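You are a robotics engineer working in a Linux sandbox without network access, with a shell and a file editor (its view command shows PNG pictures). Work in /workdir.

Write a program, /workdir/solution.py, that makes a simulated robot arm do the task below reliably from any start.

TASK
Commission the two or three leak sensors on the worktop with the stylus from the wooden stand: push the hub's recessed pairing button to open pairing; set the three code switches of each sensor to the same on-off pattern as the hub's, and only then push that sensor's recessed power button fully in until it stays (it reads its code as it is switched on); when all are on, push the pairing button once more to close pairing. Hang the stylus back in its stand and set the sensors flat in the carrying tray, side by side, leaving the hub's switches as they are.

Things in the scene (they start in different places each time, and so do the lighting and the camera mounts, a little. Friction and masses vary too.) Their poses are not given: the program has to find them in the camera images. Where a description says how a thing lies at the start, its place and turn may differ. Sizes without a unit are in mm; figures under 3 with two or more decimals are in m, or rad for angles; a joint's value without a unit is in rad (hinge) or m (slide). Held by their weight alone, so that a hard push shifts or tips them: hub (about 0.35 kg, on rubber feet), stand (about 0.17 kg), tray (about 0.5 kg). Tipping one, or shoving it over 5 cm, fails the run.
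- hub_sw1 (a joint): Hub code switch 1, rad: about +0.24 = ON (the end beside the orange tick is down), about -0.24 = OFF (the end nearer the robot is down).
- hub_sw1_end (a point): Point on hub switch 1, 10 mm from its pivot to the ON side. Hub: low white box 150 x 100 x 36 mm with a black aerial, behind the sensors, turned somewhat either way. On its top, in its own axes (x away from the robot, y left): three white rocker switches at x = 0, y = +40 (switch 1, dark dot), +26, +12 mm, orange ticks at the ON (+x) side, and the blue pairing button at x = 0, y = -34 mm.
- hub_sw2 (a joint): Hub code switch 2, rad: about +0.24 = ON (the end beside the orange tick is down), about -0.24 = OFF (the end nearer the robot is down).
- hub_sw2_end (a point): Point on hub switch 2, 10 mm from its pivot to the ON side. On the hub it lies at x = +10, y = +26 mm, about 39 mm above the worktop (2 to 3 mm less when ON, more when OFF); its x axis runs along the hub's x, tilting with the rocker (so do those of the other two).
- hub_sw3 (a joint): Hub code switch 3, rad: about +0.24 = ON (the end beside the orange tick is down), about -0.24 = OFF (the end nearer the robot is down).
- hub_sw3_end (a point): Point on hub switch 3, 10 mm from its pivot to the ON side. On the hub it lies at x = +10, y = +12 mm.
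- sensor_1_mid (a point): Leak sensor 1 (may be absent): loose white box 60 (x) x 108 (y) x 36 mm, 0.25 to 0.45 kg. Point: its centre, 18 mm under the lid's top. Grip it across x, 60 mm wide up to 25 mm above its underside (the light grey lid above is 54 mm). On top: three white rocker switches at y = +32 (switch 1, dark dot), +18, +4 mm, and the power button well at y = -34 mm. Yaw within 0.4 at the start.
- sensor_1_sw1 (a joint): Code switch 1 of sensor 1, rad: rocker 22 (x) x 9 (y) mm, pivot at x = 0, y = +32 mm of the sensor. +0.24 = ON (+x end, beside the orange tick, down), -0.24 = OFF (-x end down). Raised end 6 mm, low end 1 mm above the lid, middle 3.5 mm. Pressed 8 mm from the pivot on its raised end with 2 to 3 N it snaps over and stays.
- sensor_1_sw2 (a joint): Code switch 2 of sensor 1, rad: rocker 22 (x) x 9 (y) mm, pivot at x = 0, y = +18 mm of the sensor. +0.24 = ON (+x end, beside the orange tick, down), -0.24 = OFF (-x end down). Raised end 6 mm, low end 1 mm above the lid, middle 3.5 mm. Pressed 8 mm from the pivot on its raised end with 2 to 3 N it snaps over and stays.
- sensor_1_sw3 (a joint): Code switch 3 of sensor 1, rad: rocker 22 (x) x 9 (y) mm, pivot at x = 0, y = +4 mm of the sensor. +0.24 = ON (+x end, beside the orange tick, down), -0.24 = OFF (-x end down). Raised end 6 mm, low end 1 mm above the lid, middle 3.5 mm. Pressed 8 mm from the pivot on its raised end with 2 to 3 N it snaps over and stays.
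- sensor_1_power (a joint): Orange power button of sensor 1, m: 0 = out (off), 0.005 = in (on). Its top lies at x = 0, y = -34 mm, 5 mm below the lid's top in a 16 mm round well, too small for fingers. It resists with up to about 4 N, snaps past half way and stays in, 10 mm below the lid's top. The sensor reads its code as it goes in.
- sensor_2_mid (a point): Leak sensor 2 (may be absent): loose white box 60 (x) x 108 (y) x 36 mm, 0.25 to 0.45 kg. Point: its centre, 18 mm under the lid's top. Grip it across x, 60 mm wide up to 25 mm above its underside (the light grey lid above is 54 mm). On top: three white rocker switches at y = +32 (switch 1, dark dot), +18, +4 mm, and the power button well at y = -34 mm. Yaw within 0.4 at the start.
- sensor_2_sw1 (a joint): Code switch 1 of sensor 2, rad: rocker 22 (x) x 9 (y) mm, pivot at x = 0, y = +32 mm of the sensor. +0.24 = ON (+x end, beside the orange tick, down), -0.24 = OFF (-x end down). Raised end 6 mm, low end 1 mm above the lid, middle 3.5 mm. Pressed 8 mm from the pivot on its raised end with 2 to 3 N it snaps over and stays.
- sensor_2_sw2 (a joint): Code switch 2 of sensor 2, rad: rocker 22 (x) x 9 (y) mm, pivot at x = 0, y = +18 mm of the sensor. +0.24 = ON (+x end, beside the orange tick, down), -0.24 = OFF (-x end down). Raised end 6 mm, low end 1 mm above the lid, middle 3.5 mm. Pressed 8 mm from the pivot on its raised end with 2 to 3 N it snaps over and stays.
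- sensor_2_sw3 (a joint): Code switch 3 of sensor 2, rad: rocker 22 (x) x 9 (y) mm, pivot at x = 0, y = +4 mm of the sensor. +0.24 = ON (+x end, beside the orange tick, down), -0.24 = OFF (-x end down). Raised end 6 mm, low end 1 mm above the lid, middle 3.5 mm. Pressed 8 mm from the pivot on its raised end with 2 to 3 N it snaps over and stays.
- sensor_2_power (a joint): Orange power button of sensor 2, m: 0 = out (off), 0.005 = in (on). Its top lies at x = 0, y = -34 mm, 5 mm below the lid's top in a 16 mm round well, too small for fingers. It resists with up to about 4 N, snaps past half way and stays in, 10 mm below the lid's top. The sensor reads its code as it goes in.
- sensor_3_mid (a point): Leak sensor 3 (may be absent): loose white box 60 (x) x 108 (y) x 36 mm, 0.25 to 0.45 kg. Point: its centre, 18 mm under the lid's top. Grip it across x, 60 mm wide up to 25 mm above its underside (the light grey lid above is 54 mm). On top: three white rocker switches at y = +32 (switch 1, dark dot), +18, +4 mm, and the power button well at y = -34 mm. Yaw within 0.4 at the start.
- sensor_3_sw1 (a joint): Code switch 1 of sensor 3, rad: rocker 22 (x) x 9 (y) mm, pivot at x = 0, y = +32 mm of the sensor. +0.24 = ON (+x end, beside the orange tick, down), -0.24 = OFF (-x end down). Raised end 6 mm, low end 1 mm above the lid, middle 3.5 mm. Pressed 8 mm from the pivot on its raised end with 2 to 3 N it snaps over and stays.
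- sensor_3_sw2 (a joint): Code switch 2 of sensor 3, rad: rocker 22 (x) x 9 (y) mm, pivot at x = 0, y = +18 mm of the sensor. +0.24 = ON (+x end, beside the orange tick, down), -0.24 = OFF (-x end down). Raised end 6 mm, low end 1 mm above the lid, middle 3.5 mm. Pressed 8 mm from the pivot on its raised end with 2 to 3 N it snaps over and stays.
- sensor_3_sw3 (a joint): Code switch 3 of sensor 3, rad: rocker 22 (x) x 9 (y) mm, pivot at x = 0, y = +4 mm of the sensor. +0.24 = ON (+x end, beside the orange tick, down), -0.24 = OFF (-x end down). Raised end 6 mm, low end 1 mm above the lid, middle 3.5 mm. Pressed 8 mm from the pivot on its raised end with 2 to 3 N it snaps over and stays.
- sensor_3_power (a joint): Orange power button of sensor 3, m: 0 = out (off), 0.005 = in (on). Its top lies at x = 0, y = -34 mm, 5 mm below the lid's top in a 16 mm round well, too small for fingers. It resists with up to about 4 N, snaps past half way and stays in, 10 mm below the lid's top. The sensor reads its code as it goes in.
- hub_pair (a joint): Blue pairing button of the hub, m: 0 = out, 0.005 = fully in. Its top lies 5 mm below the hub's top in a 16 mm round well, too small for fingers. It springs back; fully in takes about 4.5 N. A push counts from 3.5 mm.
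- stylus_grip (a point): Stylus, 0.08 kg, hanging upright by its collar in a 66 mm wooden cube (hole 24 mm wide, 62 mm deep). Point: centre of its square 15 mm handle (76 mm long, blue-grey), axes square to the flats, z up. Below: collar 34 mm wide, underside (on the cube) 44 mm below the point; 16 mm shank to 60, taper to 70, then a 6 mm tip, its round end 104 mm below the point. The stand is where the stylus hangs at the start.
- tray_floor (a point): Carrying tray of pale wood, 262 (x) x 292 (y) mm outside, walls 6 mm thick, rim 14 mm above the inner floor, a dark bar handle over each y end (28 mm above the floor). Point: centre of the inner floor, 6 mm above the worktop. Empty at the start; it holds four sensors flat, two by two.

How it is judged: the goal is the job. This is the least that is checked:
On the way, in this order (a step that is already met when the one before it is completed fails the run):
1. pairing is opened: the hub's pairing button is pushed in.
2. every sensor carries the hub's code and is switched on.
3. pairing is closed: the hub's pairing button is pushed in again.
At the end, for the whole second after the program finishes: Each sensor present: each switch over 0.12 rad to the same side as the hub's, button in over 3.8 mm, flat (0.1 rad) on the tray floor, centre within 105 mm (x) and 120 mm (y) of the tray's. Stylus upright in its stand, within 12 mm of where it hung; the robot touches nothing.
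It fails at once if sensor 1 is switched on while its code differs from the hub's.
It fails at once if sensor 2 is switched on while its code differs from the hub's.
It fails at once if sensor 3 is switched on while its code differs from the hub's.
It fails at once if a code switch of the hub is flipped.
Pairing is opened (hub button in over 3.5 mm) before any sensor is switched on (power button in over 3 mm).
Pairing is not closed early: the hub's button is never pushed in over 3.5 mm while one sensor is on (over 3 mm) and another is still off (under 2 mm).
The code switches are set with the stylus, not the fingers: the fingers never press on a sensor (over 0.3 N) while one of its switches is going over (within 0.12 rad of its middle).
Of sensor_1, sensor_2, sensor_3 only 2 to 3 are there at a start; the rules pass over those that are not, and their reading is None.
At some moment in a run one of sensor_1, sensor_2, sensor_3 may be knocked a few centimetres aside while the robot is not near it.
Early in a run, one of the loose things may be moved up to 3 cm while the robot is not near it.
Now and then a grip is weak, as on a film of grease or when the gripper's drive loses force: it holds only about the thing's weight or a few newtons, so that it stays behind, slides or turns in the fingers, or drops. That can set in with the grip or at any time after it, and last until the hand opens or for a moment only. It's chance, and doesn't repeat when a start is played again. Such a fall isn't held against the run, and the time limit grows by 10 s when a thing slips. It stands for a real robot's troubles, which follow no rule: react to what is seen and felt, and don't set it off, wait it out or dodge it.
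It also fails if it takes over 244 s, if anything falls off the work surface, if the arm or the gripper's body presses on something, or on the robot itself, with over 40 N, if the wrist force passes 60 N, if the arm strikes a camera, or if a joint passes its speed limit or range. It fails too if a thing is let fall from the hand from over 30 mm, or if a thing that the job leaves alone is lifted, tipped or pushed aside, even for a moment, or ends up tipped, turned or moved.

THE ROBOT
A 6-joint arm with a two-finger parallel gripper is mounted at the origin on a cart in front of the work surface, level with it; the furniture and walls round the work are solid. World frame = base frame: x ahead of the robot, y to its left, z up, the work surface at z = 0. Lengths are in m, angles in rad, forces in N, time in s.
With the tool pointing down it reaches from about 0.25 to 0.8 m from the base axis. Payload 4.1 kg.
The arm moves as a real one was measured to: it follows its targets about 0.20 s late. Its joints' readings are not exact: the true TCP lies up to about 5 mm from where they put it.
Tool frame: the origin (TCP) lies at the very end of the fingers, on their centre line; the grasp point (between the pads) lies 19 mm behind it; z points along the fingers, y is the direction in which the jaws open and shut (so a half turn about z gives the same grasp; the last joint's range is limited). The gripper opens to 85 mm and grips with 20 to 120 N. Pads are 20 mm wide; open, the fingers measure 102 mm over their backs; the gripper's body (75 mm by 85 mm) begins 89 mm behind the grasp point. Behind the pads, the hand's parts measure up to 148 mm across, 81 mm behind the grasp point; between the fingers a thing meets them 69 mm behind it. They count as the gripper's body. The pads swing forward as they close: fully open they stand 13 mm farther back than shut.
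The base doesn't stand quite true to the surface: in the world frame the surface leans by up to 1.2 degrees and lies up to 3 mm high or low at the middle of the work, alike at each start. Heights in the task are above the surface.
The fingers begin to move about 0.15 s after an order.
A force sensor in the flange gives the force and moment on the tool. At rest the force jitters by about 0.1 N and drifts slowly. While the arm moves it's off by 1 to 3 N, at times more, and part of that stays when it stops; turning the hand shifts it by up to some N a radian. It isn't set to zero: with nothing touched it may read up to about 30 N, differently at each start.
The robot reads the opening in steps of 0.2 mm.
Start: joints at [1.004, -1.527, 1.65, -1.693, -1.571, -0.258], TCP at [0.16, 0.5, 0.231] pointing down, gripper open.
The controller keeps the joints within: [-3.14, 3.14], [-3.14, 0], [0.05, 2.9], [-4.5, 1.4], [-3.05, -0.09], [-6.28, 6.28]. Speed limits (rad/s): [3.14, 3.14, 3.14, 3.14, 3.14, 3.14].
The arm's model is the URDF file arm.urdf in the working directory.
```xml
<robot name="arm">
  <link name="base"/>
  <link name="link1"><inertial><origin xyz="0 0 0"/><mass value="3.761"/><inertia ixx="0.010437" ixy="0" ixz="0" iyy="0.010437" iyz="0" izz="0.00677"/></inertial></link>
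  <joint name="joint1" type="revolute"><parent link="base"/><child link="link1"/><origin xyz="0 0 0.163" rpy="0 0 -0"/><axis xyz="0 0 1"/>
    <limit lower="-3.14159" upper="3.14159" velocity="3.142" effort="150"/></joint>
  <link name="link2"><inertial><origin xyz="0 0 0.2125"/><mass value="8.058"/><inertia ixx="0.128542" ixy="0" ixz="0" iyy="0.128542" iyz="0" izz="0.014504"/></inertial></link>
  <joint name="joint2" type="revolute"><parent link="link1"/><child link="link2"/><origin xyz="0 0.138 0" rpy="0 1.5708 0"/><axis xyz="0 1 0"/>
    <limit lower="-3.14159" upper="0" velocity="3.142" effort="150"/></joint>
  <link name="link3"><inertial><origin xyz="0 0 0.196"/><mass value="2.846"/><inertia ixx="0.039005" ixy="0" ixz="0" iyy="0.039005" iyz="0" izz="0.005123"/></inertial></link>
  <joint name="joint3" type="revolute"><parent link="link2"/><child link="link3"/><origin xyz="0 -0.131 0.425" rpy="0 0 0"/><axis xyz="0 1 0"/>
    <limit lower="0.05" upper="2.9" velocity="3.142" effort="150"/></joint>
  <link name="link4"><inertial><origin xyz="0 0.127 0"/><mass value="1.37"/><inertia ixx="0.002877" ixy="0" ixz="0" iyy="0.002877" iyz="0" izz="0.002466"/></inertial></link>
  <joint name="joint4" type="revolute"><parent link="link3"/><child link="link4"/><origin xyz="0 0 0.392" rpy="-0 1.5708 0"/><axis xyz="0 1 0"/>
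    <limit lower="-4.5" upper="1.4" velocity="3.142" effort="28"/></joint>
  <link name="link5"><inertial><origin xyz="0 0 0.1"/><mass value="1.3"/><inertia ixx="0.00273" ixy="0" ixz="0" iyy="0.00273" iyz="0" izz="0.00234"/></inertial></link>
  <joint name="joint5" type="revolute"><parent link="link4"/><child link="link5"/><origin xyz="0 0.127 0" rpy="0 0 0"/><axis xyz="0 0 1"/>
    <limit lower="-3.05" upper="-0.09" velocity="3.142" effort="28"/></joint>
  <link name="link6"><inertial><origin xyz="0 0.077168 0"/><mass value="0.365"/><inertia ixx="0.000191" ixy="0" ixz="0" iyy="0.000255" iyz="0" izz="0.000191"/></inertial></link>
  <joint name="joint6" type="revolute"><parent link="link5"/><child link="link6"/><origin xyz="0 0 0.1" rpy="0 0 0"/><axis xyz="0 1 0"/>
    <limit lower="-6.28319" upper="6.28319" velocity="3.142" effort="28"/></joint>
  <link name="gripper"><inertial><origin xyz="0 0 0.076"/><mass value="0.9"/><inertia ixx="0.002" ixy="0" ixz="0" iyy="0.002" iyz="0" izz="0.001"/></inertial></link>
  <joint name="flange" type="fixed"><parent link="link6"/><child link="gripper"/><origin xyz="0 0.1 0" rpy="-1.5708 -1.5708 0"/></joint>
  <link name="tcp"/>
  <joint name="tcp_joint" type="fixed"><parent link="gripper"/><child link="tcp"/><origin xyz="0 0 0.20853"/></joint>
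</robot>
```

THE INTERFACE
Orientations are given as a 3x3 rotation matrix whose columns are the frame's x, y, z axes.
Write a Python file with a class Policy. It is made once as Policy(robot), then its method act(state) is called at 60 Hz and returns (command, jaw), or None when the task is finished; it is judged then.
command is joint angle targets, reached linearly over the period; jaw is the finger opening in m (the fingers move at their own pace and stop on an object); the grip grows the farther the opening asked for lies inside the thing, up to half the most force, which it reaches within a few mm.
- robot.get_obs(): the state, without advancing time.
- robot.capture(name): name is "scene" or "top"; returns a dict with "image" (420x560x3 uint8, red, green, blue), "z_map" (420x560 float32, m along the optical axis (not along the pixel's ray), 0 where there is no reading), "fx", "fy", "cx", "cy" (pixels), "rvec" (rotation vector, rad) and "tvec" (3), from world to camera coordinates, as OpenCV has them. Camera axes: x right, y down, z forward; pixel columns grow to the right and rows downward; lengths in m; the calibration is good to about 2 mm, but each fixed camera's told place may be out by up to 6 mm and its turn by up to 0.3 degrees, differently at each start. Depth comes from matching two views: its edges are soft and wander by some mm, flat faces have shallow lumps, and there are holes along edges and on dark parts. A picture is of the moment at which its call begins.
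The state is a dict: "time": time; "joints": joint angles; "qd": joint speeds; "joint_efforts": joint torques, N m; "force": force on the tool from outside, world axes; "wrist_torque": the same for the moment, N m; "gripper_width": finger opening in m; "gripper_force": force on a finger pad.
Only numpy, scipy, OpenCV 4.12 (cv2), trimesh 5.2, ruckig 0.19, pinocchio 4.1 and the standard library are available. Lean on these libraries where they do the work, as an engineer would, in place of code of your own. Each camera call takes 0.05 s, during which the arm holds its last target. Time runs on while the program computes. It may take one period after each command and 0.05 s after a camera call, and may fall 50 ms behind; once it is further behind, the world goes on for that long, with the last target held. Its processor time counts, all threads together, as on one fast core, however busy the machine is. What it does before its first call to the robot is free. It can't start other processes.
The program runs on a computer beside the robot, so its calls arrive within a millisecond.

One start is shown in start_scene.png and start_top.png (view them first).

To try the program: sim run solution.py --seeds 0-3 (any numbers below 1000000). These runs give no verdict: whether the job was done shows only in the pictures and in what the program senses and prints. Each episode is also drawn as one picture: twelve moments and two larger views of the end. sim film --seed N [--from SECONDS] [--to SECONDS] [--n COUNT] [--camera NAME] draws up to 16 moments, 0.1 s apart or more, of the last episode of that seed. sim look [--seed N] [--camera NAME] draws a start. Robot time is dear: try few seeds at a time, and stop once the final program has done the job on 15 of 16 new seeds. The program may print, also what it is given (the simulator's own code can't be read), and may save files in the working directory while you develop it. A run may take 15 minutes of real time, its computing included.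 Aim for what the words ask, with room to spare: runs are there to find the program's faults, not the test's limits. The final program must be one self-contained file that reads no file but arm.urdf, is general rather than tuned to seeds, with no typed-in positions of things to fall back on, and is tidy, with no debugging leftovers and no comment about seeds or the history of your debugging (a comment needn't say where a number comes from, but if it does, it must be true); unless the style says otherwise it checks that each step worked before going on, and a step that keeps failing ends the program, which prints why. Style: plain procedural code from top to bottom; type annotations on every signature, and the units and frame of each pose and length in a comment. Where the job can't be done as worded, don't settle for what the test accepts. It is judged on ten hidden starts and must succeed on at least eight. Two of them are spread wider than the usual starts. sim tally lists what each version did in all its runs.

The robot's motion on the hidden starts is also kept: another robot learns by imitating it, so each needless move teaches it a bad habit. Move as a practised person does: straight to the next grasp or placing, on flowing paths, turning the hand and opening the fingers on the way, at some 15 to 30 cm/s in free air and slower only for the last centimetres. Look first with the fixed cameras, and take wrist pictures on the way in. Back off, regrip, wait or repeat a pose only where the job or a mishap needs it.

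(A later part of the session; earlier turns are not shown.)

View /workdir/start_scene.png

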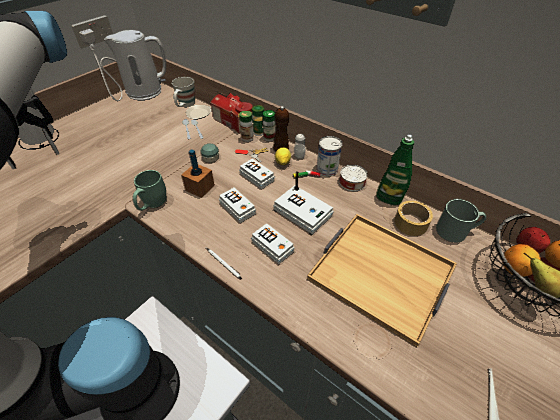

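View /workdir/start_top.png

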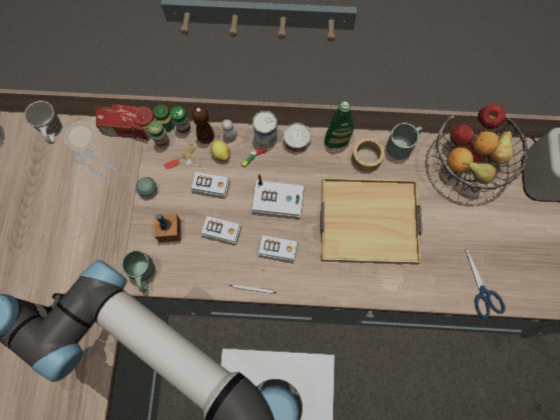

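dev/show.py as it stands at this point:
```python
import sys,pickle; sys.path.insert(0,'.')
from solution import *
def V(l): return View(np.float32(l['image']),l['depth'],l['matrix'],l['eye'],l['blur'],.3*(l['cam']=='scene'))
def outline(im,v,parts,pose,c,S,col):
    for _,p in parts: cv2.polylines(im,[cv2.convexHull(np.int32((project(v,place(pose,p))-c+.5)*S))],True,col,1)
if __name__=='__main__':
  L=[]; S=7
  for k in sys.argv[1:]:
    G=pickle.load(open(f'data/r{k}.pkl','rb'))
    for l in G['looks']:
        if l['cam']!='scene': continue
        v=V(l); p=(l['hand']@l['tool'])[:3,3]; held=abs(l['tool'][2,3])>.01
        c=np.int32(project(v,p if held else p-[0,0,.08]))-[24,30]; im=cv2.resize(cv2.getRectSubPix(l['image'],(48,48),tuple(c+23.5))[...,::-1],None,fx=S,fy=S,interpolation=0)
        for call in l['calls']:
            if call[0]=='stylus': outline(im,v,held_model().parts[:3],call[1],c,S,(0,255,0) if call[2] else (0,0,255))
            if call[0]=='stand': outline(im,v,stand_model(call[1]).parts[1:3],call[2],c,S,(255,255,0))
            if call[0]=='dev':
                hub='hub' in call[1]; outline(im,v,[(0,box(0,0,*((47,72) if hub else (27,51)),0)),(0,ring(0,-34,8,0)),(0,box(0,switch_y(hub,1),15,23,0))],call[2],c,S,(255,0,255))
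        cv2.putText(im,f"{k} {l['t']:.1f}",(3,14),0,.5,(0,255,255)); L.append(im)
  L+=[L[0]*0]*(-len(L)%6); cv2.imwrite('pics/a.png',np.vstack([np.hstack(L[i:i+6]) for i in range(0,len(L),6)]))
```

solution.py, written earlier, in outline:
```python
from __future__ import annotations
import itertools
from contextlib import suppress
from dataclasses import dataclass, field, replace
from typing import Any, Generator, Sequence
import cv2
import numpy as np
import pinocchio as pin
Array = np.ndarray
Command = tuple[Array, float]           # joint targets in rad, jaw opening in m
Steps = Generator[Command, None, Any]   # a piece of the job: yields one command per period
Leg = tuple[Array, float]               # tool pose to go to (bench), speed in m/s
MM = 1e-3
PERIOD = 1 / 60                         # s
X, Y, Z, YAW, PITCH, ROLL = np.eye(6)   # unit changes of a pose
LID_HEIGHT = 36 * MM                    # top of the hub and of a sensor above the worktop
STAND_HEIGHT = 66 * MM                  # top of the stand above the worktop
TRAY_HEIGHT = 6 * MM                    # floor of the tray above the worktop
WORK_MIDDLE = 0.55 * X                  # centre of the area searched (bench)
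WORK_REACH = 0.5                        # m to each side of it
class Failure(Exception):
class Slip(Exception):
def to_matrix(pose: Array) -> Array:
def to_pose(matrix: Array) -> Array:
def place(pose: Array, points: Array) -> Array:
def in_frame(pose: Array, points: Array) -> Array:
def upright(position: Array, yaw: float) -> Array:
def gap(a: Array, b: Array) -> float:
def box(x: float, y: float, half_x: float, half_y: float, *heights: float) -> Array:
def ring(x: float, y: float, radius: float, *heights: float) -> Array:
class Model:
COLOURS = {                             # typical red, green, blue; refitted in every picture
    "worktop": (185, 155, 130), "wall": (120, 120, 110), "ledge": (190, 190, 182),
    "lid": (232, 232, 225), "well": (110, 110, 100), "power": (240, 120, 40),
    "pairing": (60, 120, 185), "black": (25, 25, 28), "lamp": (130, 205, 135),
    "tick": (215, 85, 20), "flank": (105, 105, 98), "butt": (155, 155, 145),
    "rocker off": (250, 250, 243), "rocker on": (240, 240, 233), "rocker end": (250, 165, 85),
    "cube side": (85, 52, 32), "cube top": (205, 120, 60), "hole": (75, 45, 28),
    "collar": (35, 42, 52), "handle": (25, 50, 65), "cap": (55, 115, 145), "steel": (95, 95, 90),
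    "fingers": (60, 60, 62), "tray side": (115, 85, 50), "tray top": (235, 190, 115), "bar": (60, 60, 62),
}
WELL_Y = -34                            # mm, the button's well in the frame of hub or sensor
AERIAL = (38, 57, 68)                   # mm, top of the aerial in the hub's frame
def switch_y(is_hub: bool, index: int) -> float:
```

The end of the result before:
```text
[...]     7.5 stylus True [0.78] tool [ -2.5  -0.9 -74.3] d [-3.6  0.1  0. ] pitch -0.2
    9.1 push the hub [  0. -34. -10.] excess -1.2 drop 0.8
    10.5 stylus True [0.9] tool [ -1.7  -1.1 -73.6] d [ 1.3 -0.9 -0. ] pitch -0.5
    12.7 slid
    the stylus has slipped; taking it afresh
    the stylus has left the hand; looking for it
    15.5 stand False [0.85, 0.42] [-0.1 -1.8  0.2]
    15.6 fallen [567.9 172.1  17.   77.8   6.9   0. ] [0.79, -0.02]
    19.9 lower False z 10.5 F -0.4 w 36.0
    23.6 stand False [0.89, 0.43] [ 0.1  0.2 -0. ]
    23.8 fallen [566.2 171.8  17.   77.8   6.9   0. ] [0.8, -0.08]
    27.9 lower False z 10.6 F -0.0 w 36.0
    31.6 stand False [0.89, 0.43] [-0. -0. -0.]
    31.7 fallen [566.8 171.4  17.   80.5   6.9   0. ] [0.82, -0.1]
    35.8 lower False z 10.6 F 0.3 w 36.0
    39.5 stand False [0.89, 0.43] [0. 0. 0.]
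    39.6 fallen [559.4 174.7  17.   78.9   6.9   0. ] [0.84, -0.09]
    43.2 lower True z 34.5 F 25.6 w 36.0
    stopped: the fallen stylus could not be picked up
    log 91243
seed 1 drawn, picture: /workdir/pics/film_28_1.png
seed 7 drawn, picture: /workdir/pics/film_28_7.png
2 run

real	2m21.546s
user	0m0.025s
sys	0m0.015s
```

```bash
cd /workdir; cat > dev/t14.py <<'E'
import sys,pickle; sys.path.insert(0,'.')
from solution import *
from show import V,outline
np.set_printoptions(precision=1,suppress=True,linewidth=250)
L=[]
for k,p,t0,t1 in (('35953',[.6179,.113,.017,np.radians(-61.7),.12,0],19.8,21),('91243',[.5679,.1721,.017,np.radians(77.8),.12,0],19.7,21)):
    G=pickle.load(open(f'data/r{k}.pkl','rb')); p=np.array(p)
    for s,_,j in G['states'][::4]:
        if t0<s['time']<t1: print(round(s['time'],2),round(s['gripper_width']*1e3,1),round(s['gripper_force'],1),s['force'],j)
    row=[]
    for l in [l for l in G['looks'] if 15<l['t']<16][:2]+[dict(G['looks'][-1],image=G['end']['scene']['image'])]:
        v=V(l); S=9; c=np.int32(project(v,p[:3]))-36; im=cv2.resize(cv2.getRectSubPix(l['image'],(72,72),tuple(c+35.5))[...,::-1],None,fx=S,fy=S,interpolation=0)
        outline(im,v,lying_model().parts,p,c,S,(0,255,0)); row.append(im)
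    L.append(np.hstack(row))
cv2.imwrite('pics/a.png',np.vstack(L))
E
python dev/t14.py; sim film --seed 1 --from 19 --to 21.2 --n 8
```

View /workdir/pics/a.png

```text
19.84 36.0 0.0 [  1.1 -10.5   0.5] 0.036000000000000004
19.91 36.0 0.0 [  1.1 -11.    0.7] 0.036000000000000004
19.98 36.0 0.0 [  1.  -11.    0.6] 0.006
20.04 36.0 0.0 [  1.  -11.2   0.7] 0.006
20.11 36.0 0.0 [  1.1 -10.9   1.1] 0.006
20.18 30.1 0.0 [  1.1 -11.2   1. ] 0.006
20.24 20.1 0.0 [  0.  -10.8   0.8] 0.006
20.31 10.8 47.8 [  0.2 -11.5   5.7] 0.006
20.38 9.8 60.4 [  0.4 -11.1   3.7] 0.006
20.44 9.8 60.4 [  0.2 -11.2   3.8] 0.036000000000000004
20.51 9.8 60.4 [  0.3 -11.1   3.9] 0.036000000000000004
20.57 13.5 23.1 [  0.9 -11.7   0.8] 0.036000000000000004
20.64 23.3 0.0 [  0.9 -11.2   0.8] 0.036000000000000004
20.71 33.1 0.0 [  1.6 -10.2   0.5] 0.036000000000000004
20.77 36.0 0.0 [  1.9 -10.4   1.2] 0.036000000000000004
20.84 36.0 0.0 [  2.1 -10.4   0.9] 0.036000000000000004
20.91 36.0 0.0 [  1.9 -10.1  -0.3] 0.036000000000000004
20.98 36.0 0.0 [  2.2 -10.5  -1. ] 0.036000000000000004
19.77 36.0 0.0 [ 2.  -7.8 -3.3] 0.036000000000000004
19.83 36.0 0.0 [ 2.1 -7.7 -3.2] 0.036000000000000004
19.9 36.0 0.0 [ 1.8 -7.5 -3.3] 0.036000000000000004
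19.97 36.0 0.0 [ 2.1 -7.3 -3. ] 0.006
20.03 36.0 0.0 [ 1.8 -7.6 -3. ] 0.006
20.1 34.5 0.0 [ 1.8 -7.5 -3.4] 0.006
20.17 25.0 0.0 [ 1.8 -7.4 -3.3] 0.006
20.23 15.2 8.4 [ 2.5 -7.  -2. ] 0.006
20.3 9.6 60.5 [ 1.4 -7.3 -0.2] 0.006
20.37 9.6 60.5 [ 1.6 -7.4 -0. ] 0.036000000000000004
20.43 9.6 60.5 [ 1.5 -7.2 -0. ] 0.036000000000000004
20.5 9.6 60.5 [ 1.5 -7.2  0. ] 0.036000000000000004
20.57 18.1 0.0 [ 1.9 -7.7 -3.3] 0.036000000000000004
20.63 28.2 0.0 [ 2.1 -7.6 -3.1] 0.036000000000000004
20.7 35.8 0.0 [ 2.1 -7.5 -3. ] 0.036000000000000004
20.77 36.0 0.0 [ 2.1 -7.7 -2.9] 0.036000000000000004
20.83 36.0 0.0 [ 2.  -7.9 -3.3] 0.036000000000000004
20.9 36.0 0.0 [ 1.7 -8.5 -4.5] 0.036000000000000004
20.97 36.0 0.0 [ 1.9 -7.7 -5.1] 0.036000000000000004
picture: /workdir/pics/part_3_1.png
```

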